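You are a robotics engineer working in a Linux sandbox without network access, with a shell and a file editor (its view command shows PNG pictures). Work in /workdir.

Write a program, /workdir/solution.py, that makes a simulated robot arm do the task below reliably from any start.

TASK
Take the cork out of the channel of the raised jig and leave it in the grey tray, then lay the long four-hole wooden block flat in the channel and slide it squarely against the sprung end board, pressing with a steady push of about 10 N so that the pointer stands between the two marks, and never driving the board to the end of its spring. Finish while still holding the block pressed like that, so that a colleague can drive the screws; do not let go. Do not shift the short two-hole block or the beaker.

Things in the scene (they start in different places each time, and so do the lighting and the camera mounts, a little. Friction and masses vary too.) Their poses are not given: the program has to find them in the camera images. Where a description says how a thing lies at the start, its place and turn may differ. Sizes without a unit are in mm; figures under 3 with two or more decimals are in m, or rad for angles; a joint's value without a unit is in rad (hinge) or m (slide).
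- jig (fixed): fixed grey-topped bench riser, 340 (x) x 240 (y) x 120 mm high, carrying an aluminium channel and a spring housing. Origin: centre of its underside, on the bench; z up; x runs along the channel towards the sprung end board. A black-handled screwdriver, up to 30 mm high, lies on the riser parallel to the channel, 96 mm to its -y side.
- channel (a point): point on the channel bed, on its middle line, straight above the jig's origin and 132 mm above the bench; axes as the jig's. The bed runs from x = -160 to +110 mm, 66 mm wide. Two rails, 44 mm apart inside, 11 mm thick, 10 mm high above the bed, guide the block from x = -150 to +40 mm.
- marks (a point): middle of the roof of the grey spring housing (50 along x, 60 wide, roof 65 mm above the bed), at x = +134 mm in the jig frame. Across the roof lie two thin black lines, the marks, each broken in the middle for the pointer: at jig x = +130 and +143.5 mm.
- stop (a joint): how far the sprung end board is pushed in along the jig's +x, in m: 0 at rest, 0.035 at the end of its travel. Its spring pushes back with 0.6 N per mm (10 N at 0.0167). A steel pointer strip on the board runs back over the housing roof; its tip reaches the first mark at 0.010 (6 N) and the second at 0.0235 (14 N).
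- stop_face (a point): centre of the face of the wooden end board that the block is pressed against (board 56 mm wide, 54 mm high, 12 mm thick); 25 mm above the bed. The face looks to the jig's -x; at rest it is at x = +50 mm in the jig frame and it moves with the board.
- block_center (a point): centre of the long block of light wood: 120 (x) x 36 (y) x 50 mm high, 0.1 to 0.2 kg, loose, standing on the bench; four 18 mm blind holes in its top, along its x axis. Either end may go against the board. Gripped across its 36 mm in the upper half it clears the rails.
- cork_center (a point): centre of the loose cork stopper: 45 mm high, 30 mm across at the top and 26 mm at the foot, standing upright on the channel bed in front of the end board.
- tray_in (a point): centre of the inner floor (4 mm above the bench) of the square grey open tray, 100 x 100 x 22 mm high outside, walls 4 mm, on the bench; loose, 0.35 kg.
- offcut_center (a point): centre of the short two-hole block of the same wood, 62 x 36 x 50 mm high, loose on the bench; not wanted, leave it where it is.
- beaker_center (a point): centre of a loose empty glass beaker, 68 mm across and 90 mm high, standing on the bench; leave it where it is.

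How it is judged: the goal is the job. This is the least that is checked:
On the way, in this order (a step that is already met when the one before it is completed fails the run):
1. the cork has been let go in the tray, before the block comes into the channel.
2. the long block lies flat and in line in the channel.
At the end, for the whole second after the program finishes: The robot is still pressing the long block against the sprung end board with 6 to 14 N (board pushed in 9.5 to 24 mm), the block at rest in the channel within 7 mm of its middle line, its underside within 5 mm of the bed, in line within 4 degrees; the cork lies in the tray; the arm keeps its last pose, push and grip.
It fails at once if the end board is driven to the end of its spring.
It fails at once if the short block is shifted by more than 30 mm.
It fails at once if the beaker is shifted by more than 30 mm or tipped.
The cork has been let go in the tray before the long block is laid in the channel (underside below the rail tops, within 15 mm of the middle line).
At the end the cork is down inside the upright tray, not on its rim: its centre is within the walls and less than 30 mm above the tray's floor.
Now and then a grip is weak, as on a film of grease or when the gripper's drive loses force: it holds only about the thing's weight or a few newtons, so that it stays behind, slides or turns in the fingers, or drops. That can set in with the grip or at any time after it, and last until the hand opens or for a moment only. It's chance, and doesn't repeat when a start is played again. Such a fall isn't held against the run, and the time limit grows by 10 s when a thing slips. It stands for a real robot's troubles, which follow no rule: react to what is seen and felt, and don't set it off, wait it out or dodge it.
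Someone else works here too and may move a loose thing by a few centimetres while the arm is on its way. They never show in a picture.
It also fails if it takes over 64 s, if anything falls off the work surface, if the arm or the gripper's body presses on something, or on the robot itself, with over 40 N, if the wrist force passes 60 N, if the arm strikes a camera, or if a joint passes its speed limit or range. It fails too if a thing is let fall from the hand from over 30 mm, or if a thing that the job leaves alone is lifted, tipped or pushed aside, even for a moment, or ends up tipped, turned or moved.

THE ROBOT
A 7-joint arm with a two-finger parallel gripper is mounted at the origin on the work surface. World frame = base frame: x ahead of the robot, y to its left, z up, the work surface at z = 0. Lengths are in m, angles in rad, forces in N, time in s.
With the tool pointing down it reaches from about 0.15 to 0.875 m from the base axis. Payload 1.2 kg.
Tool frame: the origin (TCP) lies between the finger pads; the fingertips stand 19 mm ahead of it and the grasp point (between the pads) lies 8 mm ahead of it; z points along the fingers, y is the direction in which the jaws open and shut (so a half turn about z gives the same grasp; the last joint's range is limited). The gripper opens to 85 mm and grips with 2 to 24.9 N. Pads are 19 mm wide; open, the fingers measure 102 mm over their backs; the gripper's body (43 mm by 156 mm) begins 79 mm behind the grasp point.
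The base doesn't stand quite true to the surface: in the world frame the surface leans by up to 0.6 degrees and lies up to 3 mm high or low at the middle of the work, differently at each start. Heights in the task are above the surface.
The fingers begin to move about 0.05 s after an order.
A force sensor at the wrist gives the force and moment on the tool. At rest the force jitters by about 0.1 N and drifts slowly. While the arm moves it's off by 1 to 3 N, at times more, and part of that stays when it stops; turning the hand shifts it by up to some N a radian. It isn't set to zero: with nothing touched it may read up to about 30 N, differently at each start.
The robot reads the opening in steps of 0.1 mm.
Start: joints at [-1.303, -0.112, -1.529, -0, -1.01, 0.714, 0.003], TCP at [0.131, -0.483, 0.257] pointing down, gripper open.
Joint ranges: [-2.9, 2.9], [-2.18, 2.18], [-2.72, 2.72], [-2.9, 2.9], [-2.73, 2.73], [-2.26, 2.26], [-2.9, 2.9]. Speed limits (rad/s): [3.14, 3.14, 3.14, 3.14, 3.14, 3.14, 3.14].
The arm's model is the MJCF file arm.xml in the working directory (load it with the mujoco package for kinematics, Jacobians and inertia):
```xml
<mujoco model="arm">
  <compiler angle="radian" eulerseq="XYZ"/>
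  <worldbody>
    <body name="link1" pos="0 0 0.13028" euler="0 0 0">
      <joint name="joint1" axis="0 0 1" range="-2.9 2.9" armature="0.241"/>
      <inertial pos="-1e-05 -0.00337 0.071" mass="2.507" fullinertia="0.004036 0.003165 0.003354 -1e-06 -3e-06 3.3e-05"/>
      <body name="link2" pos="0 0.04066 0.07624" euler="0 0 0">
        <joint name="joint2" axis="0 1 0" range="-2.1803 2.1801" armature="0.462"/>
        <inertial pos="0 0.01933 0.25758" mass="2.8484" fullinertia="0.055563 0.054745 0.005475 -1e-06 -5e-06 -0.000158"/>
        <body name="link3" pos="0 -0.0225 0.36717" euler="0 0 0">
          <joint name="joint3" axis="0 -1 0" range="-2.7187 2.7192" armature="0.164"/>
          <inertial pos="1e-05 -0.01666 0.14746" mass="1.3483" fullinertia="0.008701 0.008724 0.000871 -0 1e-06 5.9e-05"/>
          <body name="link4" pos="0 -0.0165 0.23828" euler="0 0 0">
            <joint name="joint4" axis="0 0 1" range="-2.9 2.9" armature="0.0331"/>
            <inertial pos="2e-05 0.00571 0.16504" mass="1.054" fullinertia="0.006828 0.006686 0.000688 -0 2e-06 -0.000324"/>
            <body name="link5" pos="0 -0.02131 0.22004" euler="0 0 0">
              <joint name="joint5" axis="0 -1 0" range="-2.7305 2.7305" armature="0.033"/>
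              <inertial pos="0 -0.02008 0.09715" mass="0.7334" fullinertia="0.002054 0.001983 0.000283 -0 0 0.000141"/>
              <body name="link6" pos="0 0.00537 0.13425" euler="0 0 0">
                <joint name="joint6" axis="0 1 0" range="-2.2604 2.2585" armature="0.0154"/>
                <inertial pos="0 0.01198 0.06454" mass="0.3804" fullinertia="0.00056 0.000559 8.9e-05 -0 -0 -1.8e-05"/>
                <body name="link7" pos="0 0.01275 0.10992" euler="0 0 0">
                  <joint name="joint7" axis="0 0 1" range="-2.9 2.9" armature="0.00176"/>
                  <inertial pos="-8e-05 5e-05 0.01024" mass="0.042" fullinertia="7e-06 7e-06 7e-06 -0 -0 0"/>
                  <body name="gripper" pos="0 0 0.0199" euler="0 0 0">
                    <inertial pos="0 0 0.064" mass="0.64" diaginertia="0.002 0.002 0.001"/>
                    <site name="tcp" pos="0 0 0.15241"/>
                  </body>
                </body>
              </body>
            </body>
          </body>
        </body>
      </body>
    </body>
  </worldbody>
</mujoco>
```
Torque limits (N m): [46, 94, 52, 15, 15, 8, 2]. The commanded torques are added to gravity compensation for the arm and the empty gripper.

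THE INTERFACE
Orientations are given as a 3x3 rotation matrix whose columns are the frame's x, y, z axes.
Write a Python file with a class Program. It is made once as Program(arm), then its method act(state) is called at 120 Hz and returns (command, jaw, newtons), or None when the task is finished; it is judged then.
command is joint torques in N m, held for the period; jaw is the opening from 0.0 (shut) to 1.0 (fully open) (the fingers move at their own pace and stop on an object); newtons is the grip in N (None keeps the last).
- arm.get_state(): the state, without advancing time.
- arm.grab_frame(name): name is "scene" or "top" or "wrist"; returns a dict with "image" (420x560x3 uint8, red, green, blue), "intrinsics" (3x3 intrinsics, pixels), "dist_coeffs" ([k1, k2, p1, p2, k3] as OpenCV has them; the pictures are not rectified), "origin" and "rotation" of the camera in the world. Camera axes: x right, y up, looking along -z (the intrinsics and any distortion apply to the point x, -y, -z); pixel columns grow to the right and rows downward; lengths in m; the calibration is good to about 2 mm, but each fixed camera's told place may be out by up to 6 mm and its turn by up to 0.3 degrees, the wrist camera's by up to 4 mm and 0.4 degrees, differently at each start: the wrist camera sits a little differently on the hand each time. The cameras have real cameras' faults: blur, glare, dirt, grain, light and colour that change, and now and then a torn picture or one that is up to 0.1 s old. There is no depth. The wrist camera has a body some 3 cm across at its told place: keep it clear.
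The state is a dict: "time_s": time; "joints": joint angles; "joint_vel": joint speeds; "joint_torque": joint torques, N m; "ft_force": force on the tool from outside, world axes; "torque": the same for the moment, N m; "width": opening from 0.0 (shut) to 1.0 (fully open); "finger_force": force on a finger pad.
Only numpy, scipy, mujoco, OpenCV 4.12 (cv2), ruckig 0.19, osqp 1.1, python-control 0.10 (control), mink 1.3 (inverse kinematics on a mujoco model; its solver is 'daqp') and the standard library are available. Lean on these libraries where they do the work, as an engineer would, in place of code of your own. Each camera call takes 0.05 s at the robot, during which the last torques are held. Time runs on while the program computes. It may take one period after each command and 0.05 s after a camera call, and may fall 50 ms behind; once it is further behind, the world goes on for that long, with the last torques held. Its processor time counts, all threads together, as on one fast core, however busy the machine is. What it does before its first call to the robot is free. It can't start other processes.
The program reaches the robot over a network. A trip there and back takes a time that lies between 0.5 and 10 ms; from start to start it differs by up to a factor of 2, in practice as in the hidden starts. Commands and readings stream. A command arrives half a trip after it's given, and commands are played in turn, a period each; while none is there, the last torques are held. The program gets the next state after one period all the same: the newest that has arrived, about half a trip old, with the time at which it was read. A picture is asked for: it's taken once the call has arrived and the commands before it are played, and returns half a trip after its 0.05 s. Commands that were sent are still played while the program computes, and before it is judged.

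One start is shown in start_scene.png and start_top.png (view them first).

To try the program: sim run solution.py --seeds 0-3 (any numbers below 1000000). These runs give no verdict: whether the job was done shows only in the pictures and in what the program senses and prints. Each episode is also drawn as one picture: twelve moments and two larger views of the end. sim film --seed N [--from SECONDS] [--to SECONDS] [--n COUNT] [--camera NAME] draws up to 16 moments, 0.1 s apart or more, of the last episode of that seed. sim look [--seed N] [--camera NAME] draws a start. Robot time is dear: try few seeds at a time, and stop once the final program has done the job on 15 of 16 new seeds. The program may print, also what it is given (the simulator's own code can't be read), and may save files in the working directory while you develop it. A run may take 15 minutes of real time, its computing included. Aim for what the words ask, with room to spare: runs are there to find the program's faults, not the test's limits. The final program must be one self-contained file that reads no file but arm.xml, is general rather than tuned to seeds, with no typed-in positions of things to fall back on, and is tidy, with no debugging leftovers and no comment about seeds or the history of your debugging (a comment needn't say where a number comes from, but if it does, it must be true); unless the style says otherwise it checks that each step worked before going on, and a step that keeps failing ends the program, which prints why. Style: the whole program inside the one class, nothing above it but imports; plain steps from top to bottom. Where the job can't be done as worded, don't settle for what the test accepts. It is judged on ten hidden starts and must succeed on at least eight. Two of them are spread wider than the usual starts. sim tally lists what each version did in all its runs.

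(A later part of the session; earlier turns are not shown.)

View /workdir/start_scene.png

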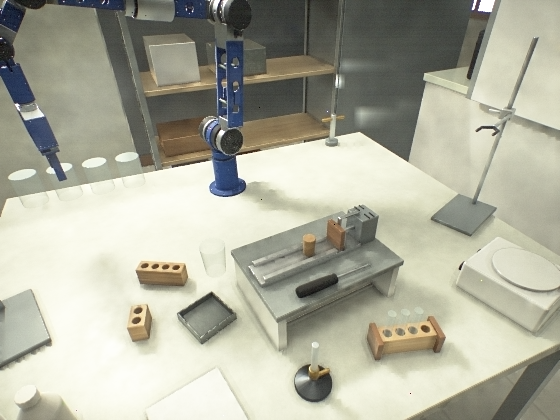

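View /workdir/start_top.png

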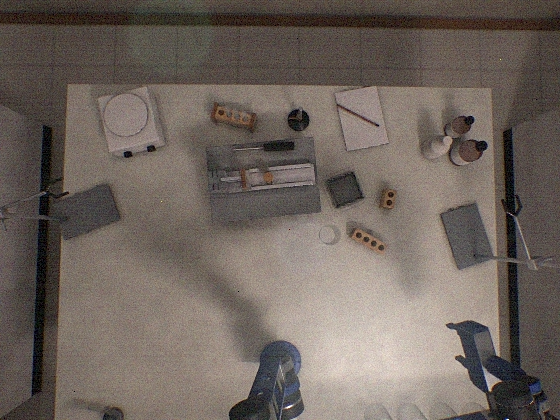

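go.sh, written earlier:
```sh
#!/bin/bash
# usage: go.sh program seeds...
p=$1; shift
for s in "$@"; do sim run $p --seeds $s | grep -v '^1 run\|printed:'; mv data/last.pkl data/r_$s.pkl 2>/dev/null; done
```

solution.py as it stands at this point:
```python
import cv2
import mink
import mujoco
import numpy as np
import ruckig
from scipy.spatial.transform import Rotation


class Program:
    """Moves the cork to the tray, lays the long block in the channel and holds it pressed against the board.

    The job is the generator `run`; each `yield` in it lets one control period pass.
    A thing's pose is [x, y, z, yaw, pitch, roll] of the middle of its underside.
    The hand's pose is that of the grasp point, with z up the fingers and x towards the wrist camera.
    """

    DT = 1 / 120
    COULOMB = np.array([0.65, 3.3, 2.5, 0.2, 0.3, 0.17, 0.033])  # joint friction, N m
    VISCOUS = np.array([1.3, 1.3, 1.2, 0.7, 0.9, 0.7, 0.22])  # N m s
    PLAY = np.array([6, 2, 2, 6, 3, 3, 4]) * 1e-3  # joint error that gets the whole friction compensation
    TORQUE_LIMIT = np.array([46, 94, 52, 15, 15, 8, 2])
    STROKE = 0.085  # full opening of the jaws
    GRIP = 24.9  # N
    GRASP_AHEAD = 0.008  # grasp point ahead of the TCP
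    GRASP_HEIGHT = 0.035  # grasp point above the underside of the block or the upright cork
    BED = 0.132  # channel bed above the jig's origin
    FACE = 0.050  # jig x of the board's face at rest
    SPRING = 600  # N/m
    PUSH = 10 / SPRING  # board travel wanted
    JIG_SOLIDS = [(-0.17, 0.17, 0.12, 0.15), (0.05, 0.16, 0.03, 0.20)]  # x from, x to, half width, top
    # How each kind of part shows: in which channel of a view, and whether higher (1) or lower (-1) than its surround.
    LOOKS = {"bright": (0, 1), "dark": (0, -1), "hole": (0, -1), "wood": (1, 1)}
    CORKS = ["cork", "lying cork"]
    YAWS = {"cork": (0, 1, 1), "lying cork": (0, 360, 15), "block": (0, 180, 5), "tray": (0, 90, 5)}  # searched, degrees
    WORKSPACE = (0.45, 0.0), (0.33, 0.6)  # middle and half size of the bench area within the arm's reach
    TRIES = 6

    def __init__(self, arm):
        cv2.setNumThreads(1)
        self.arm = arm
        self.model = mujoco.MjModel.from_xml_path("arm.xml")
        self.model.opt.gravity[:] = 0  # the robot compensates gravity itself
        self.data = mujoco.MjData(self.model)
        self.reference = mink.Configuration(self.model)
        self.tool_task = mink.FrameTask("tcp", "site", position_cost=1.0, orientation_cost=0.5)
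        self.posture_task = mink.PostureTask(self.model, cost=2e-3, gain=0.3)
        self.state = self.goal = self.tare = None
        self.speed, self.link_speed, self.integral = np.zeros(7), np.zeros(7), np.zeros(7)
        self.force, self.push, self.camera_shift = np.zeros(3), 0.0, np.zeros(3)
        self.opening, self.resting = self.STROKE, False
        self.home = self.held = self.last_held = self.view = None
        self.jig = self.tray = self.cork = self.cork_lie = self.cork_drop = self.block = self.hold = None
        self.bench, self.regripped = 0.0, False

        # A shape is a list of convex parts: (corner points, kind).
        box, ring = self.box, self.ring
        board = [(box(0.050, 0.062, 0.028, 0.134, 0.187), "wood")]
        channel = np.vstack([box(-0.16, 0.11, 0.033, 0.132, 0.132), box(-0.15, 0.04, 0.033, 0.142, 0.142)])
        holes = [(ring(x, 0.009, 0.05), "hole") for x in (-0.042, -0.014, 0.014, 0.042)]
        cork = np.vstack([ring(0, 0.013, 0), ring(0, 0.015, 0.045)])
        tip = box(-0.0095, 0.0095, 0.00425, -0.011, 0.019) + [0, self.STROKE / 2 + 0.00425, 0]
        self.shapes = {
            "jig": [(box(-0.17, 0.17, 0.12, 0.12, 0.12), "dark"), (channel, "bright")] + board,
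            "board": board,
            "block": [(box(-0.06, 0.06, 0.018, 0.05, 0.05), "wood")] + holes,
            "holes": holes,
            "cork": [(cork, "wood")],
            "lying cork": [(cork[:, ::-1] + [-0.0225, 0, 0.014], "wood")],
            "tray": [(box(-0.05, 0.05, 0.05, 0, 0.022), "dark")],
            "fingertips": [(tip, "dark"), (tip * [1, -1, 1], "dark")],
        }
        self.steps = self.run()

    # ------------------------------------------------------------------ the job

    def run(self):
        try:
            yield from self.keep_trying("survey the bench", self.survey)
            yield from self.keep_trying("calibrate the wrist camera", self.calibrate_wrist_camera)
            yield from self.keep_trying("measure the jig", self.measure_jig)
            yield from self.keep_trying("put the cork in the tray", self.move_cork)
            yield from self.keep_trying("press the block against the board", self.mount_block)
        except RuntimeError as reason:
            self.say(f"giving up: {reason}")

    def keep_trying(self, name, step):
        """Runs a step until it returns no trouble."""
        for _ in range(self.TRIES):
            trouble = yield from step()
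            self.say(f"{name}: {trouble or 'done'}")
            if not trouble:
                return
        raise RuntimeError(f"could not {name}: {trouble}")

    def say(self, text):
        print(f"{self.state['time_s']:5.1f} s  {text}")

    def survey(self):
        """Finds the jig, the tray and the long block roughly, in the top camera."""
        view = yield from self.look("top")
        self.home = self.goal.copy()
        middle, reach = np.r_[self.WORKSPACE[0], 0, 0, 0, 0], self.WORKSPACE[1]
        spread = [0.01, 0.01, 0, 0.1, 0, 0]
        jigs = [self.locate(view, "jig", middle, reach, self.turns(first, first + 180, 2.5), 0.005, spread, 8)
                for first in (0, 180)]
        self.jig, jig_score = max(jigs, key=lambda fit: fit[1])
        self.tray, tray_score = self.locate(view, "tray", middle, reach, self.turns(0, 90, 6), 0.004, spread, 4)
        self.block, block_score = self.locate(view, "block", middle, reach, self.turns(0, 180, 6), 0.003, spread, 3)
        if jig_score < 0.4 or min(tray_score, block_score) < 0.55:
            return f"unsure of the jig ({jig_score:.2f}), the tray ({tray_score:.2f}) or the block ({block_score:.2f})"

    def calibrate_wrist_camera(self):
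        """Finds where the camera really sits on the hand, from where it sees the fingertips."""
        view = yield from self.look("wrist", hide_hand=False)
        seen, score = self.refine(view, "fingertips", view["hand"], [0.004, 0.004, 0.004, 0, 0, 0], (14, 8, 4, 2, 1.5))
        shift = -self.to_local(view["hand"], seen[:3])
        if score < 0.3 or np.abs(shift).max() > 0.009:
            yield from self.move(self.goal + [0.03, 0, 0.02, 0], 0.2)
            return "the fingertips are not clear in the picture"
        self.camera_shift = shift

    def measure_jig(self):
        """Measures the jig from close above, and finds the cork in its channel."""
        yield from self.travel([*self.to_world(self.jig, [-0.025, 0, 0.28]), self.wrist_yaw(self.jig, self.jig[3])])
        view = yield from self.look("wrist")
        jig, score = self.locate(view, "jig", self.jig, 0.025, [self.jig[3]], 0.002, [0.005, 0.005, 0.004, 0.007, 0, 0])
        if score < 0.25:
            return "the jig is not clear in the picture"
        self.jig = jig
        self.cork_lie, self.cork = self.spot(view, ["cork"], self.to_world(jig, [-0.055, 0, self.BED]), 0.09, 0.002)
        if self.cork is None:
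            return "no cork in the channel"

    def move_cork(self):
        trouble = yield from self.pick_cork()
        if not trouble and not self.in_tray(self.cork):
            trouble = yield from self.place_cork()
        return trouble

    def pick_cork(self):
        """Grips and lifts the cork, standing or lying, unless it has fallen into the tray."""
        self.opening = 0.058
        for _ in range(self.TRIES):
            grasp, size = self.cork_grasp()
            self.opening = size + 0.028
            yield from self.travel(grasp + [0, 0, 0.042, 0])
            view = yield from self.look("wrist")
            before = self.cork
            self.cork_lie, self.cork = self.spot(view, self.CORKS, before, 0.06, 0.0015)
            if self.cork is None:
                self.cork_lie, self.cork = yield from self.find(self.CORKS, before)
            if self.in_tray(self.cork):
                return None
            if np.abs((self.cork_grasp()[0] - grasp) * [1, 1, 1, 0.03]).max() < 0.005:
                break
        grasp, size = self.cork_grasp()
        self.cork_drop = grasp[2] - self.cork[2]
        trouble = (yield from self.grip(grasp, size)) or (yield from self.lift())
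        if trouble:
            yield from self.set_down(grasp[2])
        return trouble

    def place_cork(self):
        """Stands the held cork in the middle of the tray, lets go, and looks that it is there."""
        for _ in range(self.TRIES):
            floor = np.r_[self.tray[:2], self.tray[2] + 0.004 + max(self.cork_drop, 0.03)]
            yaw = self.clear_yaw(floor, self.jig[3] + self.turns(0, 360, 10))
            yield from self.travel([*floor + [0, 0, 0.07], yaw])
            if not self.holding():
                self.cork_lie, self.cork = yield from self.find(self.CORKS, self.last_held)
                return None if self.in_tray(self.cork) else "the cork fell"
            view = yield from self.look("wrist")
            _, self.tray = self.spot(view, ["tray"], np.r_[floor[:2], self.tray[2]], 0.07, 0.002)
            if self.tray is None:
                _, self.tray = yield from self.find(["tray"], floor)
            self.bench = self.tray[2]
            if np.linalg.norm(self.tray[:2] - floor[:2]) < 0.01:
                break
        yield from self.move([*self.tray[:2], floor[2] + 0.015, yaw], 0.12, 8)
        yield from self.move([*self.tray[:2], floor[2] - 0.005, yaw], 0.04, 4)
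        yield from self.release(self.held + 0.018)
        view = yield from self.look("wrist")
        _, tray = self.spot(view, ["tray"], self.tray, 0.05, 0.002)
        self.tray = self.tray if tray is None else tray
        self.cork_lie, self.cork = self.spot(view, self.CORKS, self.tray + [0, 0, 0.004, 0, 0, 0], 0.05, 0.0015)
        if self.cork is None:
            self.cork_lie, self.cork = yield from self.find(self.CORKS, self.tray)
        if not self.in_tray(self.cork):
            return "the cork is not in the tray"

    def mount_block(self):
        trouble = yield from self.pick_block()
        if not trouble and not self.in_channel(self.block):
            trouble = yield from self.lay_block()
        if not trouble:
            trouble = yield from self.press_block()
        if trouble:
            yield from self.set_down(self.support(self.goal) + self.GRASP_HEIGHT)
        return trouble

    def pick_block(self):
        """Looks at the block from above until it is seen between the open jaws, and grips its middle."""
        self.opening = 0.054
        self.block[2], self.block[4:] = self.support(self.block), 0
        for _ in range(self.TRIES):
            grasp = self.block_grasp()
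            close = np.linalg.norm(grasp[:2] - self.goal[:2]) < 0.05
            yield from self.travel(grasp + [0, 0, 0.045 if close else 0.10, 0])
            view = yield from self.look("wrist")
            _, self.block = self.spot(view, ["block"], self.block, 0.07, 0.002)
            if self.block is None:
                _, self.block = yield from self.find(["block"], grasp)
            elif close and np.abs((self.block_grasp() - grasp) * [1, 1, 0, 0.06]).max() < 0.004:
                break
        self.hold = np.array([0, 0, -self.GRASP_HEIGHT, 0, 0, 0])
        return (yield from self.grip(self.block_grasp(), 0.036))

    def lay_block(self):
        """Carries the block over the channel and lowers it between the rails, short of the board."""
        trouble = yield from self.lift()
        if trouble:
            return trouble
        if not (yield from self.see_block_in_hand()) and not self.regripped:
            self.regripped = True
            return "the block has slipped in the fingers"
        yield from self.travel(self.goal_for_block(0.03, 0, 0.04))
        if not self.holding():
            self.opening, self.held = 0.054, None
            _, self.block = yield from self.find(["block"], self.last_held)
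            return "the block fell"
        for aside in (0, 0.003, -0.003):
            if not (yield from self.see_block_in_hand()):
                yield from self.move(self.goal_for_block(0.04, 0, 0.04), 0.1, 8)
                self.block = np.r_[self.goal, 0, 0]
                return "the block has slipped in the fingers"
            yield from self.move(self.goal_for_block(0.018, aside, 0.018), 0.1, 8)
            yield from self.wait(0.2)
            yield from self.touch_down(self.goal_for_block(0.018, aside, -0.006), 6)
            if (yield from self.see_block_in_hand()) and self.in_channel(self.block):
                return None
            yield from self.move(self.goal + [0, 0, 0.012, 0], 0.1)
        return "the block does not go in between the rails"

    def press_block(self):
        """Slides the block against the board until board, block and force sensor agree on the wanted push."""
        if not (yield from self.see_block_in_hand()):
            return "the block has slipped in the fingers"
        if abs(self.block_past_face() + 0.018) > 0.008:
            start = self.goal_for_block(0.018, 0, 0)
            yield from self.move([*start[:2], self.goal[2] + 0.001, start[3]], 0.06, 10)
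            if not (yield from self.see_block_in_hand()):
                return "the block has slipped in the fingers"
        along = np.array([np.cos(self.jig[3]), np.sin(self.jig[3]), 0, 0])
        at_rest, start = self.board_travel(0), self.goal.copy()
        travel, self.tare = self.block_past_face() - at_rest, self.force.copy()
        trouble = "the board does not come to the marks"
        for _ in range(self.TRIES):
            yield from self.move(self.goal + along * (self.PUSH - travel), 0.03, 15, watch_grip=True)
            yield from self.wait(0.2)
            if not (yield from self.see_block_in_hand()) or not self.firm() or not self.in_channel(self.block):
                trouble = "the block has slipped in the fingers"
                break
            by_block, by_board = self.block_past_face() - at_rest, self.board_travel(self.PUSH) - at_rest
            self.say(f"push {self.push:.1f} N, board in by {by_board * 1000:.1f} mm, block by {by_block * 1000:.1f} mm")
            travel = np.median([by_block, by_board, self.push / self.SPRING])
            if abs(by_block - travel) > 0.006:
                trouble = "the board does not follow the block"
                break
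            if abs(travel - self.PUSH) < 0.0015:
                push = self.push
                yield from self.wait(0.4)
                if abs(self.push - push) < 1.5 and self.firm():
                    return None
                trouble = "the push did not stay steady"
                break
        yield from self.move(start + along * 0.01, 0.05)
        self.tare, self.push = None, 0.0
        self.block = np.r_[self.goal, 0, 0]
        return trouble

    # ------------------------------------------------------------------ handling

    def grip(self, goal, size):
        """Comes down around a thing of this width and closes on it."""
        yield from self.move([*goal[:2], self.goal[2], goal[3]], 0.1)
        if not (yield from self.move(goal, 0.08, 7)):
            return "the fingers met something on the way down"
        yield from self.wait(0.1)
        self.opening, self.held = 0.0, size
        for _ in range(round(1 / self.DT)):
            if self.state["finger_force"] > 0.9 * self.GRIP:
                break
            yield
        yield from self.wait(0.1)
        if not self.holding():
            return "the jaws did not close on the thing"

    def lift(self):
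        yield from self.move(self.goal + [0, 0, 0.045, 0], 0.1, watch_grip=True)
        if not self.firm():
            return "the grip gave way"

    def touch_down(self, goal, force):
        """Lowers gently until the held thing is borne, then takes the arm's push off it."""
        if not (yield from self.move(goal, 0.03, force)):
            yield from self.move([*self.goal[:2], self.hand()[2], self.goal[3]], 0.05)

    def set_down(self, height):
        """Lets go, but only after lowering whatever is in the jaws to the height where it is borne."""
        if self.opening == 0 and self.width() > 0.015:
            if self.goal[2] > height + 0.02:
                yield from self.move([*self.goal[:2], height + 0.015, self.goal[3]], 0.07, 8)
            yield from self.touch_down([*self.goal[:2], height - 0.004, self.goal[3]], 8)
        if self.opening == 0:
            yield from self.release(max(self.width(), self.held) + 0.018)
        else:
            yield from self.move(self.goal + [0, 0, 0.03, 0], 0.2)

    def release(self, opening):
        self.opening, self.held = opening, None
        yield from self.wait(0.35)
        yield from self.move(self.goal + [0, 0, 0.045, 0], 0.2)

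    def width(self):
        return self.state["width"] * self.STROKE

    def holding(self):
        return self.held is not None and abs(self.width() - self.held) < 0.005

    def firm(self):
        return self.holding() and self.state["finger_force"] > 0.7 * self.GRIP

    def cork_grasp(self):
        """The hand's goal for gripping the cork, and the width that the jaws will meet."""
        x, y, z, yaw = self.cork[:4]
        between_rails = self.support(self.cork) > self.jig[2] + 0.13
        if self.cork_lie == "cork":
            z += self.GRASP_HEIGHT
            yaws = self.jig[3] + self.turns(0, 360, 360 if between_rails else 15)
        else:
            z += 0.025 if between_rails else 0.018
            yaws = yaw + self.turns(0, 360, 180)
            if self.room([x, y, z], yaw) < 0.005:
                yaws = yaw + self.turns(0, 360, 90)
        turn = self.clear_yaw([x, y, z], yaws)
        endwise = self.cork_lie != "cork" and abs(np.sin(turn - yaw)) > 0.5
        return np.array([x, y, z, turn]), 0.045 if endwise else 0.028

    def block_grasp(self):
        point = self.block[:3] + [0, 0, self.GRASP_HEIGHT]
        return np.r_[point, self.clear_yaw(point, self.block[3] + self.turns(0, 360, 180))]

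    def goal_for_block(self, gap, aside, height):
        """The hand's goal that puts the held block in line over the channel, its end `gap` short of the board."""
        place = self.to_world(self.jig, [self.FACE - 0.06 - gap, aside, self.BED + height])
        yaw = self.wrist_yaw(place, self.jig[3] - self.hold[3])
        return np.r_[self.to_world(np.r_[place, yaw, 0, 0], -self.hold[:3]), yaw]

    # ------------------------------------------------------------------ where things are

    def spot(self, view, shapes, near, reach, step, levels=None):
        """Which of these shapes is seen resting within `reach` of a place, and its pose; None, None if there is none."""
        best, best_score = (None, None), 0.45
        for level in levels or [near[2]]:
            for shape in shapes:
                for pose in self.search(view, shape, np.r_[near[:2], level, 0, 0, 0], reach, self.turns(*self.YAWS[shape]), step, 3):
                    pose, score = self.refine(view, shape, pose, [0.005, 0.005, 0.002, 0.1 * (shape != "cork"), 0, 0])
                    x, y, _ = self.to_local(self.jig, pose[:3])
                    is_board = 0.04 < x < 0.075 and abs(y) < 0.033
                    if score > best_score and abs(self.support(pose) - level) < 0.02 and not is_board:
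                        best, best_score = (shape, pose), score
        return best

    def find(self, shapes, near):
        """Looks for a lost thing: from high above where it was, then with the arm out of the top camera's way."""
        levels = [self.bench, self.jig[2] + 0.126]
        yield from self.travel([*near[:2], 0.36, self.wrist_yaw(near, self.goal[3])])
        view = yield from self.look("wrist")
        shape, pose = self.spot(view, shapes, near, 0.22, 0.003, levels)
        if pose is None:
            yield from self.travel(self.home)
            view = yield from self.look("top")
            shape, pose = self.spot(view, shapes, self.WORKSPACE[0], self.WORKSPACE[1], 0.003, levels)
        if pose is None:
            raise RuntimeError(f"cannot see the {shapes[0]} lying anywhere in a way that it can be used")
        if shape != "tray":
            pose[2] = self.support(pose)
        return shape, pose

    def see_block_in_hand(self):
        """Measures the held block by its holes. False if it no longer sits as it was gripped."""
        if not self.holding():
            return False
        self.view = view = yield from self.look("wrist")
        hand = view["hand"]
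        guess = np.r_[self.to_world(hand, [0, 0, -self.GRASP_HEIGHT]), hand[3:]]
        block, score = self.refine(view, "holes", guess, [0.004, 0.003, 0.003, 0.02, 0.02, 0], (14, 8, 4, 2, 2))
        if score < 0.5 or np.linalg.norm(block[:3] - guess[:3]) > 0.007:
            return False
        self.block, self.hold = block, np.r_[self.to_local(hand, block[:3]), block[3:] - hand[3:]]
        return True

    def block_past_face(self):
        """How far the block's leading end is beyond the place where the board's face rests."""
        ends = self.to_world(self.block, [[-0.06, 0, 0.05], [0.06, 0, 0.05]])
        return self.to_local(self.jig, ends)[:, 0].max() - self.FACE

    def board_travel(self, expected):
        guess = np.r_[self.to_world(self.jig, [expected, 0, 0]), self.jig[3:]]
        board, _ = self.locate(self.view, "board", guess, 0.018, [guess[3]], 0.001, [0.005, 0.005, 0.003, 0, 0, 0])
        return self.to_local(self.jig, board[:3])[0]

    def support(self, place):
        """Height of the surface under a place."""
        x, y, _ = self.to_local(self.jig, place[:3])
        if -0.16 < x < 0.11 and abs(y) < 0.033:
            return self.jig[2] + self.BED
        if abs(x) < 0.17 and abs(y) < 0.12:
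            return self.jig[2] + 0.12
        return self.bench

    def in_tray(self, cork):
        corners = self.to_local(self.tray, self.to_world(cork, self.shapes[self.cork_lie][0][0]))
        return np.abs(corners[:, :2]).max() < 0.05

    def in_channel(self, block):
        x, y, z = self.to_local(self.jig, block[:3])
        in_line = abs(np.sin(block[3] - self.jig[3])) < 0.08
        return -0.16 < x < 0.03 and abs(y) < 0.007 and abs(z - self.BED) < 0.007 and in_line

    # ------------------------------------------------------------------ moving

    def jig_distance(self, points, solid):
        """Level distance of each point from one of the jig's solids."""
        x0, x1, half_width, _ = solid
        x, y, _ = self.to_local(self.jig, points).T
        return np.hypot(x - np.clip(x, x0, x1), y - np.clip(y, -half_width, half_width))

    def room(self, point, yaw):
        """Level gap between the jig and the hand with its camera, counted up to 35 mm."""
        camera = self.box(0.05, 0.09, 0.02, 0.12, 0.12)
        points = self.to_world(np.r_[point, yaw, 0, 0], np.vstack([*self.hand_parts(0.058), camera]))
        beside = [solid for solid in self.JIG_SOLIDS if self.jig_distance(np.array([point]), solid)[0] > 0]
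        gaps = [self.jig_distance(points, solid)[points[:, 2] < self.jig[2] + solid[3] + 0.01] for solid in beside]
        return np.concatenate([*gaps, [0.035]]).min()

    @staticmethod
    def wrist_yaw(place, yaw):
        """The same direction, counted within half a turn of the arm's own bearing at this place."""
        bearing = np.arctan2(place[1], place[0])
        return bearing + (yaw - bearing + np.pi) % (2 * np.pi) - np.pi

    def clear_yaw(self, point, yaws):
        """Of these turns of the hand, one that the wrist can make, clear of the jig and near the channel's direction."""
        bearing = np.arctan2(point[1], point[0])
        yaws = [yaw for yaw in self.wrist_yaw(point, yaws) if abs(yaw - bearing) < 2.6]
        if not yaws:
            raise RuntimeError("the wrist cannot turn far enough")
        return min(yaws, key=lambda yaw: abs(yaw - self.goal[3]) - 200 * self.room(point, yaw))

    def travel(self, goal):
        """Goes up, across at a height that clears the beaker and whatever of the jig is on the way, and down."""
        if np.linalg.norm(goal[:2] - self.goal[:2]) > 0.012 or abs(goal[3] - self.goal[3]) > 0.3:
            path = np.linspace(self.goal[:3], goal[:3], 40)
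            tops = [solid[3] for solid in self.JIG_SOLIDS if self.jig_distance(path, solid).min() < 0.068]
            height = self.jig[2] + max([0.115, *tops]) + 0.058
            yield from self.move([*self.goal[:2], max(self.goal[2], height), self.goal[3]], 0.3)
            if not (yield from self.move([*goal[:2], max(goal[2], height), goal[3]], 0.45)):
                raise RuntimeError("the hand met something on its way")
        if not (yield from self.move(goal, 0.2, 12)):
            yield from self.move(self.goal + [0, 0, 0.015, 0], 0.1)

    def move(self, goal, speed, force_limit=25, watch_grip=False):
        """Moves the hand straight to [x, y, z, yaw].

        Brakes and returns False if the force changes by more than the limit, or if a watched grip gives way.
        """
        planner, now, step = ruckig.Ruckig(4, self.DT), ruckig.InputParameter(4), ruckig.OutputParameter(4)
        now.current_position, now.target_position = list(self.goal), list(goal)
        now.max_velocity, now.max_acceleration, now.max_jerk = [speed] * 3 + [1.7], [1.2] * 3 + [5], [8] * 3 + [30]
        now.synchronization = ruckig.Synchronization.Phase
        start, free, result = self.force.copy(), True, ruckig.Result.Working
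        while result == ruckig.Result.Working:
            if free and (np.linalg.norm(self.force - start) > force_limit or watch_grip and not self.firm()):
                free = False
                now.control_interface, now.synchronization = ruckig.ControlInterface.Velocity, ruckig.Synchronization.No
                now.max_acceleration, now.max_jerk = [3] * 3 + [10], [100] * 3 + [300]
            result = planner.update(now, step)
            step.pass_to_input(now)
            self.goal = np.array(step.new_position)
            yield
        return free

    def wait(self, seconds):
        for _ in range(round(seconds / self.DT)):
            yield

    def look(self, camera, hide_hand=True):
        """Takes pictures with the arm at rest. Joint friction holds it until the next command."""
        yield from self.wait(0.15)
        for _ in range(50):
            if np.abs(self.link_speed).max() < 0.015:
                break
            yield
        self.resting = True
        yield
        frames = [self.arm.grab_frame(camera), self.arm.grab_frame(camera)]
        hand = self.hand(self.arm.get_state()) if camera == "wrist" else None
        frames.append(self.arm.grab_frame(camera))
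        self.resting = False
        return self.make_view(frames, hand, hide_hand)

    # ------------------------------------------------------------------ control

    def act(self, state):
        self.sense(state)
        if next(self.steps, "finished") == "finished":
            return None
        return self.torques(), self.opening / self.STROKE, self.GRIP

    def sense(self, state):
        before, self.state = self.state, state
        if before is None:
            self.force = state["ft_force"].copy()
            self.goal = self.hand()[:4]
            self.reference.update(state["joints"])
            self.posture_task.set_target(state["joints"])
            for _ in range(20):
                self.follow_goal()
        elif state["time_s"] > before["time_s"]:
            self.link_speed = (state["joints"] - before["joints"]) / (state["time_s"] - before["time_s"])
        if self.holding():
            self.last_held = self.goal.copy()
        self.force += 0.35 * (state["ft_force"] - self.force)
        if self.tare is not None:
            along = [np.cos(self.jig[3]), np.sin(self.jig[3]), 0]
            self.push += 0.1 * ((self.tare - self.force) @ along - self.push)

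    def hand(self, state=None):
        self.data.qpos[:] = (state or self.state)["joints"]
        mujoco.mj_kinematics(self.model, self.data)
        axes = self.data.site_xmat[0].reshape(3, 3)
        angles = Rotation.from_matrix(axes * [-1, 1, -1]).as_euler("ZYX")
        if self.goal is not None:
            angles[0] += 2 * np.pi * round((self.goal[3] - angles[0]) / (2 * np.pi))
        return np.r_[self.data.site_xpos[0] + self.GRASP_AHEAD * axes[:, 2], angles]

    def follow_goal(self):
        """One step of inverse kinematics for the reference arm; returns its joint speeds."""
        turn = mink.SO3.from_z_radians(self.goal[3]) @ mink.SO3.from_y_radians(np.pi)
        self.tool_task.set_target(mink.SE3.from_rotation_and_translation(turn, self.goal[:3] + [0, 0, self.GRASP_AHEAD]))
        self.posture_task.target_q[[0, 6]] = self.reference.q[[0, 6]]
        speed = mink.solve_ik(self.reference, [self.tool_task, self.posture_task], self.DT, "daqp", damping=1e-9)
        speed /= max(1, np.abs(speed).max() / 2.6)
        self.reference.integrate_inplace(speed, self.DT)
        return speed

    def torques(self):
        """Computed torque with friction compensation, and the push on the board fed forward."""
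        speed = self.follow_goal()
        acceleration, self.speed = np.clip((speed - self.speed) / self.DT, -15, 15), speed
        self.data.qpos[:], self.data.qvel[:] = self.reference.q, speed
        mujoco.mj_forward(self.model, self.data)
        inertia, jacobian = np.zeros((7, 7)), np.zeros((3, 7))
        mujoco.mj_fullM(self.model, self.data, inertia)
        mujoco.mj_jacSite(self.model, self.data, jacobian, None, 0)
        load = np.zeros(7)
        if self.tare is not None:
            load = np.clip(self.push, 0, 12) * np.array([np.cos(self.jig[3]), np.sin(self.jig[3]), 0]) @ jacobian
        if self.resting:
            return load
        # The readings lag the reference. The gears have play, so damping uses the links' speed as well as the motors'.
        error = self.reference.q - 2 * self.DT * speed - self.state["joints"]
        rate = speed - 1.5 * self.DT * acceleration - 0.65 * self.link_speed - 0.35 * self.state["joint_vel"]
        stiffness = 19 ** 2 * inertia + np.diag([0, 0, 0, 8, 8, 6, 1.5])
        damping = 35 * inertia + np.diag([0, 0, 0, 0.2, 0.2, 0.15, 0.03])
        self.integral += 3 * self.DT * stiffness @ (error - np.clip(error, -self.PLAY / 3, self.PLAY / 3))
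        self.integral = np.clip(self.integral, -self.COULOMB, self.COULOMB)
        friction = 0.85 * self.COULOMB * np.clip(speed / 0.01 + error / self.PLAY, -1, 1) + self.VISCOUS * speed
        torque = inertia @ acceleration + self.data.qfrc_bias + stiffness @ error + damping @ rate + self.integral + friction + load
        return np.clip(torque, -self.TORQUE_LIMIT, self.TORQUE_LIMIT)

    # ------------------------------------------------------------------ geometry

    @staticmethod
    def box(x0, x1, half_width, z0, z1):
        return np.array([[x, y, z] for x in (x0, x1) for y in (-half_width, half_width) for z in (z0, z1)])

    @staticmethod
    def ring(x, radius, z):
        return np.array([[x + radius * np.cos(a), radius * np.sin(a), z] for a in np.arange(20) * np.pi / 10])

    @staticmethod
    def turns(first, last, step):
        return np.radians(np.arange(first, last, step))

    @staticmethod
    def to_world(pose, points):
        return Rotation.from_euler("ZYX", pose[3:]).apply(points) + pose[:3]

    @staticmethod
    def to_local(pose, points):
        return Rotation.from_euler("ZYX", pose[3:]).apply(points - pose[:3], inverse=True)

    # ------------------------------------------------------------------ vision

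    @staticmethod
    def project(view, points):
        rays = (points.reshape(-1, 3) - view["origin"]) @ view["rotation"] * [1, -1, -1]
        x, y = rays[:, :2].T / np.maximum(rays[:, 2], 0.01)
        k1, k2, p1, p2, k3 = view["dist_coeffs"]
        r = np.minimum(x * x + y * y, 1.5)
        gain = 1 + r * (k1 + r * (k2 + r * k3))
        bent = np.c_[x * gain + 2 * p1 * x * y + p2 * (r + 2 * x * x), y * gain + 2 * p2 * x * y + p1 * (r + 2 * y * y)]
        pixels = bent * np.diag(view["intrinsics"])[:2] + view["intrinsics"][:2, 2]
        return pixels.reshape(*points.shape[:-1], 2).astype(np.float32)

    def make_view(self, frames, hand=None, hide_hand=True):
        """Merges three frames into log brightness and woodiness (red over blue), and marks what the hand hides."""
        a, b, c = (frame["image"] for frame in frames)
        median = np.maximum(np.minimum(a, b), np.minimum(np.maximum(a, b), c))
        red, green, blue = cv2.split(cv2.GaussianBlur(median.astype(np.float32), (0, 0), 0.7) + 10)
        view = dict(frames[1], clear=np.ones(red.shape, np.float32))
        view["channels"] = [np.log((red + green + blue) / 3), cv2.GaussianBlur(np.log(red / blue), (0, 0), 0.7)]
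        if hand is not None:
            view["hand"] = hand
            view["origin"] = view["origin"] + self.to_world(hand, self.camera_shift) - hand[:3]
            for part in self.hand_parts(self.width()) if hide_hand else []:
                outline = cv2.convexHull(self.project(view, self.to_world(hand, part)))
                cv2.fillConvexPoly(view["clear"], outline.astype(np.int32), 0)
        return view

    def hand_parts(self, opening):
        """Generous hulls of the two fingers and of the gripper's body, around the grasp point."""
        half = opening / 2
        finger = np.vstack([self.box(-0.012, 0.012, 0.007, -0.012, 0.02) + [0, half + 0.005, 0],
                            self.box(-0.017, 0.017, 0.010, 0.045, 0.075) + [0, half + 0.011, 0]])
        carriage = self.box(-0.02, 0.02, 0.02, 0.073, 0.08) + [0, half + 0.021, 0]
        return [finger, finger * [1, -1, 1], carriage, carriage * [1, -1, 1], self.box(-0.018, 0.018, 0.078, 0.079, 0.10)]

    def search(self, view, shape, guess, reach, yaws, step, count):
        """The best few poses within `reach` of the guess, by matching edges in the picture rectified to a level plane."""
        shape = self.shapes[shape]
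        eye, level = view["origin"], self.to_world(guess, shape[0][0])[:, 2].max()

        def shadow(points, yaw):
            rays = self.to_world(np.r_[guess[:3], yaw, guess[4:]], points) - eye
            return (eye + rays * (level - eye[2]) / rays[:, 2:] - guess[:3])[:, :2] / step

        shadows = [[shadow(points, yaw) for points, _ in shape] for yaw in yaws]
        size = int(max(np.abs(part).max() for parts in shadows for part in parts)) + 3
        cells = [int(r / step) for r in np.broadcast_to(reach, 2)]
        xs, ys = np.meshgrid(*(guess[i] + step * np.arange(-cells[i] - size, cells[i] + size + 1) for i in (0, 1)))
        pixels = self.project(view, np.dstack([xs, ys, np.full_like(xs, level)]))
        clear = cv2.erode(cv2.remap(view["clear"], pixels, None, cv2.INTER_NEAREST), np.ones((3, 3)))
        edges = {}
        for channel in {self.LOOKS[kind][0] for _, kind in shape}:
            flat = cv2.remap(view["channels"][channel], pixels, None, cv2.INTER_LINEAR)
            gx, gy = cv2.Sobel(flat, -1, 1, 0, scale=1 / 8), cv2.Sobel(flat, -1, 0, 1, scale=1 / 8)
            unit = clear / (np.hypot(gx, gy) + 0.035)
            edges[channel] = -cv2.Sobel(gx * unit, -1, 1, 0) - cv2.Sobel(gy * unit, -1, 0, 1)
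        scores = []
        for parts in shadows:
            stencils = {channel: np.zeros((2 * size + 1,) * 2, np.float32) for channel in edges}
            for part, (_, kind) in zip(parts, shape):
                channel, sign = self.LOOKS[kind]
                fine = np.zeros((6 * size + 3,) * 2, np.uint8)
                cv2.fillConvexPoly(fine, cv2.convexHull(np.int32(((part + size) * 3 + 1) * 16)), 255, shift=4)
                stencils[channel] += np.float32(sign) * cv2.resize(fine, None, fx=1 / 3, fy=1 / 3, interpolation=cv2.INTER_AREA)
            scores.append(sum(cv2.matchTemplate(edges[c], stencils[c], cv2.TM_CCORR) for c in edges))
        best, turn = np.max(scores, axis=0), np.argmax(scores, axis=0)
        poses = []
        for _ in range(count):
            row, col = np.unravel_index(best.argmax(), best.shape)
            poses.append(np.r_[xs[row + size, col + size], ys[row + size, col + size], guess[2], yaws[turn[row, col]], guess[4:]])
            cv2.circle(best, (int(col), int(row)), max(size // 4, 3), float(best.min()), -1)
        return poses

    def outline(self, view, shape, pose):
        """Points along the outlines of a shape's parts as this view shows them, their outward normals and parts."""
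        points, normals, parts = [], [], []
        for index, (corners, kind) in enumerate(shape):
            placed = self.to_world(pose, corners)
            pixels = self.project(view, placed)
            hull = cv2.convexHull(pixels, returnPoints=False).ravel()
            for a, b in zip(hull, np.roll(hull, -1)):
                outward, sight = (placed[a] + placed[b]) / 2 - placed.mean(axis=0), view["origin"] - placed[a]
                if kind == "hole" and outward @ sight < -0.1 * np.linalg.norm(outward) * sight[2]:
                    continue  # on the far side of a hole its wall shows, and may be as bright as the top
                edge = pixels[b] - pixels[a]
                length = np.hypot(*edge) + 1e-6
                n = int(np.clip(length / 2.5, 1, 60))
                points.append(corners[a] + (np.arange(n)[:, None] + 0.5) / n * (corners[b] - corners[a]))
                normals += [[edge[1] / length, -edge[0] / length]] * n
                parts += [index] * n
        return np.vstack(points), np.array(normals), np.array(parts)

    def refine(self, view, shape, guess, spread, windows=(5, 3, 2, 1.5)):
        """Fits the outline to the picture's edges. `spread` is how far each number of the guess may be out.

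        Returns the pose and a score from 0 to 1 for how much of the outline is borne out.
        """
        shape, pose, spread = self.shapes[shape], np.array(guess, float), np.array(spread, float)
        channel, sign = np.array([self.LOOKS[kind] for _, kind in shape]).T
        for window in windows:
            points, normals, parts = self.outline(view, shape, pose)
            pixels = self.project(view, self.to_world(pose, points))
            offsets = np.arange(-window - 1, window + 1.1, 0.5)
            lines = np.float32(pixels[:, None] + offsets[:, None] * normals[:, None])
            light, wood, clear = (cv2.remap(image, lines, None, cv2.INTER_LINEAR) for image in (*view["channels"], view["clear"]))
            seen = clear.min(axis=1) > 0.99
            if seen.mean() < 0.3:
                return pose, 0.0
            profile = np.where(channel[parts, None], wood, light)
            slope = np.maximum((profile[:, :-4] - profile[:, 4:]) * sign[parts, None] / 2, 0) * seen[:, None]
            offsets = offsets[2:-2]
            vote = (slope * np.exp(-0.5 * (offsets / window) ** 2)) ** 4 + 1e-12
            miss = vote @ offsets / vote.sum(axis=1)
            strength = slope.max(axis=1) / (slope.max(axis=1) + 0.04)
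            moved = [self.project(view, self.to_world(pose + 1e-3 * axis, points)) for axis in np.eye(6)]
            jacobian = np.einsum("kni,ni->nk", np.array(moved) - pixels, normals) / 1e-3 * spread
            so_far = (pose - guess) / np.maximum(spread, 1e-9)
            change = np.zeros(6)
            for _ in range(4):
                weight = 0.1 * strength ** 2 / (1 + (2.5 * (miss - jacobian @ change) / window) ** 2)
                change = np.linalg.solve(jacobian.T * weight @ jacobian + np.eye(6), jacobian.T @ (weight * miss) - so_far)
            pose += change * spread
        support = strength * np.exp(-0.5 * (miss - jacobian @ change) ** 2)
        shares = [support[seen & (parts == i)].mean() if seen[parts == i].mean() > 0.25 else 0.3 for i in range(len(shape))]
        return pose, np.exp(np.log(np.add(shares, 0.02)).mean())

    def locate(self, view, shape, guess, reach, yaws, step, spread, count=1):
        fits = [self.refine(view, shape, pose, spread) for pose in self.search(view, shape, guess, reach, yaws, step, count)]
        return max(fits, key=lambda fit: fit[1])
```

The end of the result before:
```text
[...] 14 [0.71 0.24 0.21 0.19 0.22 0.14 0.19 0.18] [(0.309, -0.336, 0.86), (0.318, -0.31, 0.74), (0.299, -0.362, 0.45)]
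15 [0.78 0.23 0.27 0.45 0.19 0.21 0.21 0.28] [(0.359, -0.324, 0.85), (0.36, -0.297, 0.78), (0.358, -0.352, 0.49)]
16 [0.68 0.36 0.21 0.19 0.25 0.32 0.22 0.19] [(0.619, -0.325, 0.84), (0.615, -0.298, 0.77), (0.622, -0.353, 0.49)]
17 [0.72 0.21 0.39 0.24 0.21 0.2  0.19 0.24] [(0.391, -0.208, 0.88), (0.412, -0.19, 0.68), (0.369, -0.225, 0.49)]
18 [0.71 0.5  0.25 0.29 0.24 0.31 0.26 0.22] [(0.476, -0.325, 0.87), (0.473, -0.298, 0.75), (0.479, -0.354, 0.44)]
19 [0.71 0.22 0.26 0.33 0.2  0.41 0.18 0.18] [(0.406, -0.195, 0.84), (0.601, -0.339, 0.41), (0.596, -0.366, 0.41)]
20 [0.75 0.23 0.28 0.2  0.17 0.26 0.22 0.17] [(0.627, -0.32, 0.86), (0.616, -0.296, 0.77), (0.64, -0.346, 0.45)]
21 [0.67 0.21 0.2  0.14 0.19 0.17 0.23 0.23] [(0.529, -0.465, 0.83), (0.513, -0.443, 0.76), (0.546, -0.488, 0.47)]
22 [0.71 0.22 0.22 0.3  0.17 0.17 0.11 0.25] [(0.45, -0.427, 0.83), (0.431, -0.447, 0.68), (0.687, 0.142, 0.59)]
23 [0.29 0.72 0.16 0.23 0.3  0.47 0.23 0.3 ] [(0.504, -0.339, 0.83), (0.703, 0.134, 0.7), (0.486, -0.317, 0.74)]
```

```bash
cd /workdir; sed -i 's/0.005, spread, 8)/0.005, spread, 14)/' solution.py; dev/go.sh dev/dbg.py 0 2 5 7
```

```text
seed 0: ran (27.59 s, 0.47 s of it while the program computed)
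  peaks (forces smoothed over 0.04 s; joint_speed as a share of its limit): {'wrist_N': 11.97, 'joint_speed': 0.4}
      0.2 s  survey the bench: done
      1.0 s  calibrate the wrist camera: done
      3.3 s  measure the jig: done
     12.3 s  put the cork in the tray: done
     25.0 s  push 9.0 N, board in by 13.4 mm, block by 14.5 mm
     25.7 s  push 11.0 N, board in by 15.8 mm, block by 17.0 mm
     26.3 s  press the block against the board: done
    shift [ 3.4  0.  -2.9]
seed 0 drawn, picture: /workdir/pics/film_34_0.png
seed 2: ran (28.74 s, 0.48 s of it while the program computed)
  peaks (forces smoothed over 0.04 s; joint_speed as a share of its limit): {'wrist_N': 11.6, 'joint_speed': 0.42}; upsets: ['tray was moved 19 mm at 7.4 s']
      0.2 s  survey the bench: done
      1.0 s  calibrate the wrist camera: done
      3.4 s  measure the jig: done
     13.2 s  put the cork in the tray: done
     26.2 s  push 8.8 N, board in by 13.5 mm, block by 14.2 mm
     26.9 s  push 11.1 N, board in by 16.5 mm, block by 17.2 mm
     27.4 s  press the block against the board: done
    shift [ 4.4 -0.4 -1. ]
seed 2 drawn, picture: /workdir/pics/film_35_2.png
seed 5: ran (27.07 s, 0.49 s of it while the program computed)
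  peaks (forces smoothed over 0.04 s; joint_speed as a share of its limit): {'wrist_N': 13.66, 'joint_speed': 0.41}
      0.2 s  survey the bench: done
      1.0 s  calibrate the wrist camera: done
      3.4 s  measure the jig: done
     11.6 s  put the cork in the tray: done
     24.5 s  push 11.1 N, board in by 14.0 mm, block by 14.8 mm
     25.2 s  push 12.5 N, board in by 16.1 mm, block by 16.9 mm
     25.8 s  press the block against the board: done
    shift [-1.2  0.1  0.2]
seed 5 drawn, picture: /workdir/pics/film_36_5.png
seed 7: ran (26.44 s, 0.57 s of it while the program computed)
  peaks (forces smoothed over 0.04 s; joint_speed as a share of its limit): {'wrist_N': 13.22, 'joint_speed': 0.8}
      0.2 s  survey the bench: done
      1.1 s  calibrate the wrist camera: done
      3.5 s  measure the jig: done
     11.3 s  put the cork in the tray: done
     23.9 s  push 10.0 N, board in by 13.4 mm, block by 14.1 mm
     24.6 s  push 12.2 N, board in by 16.1 mm, block by 16.9 mm
     25.1 s  press the block against the board: done
    shift [ 1.6 -2.  -2.5]
seed 7 drawn, picture: /workdir/pics/film_37_7.png
```

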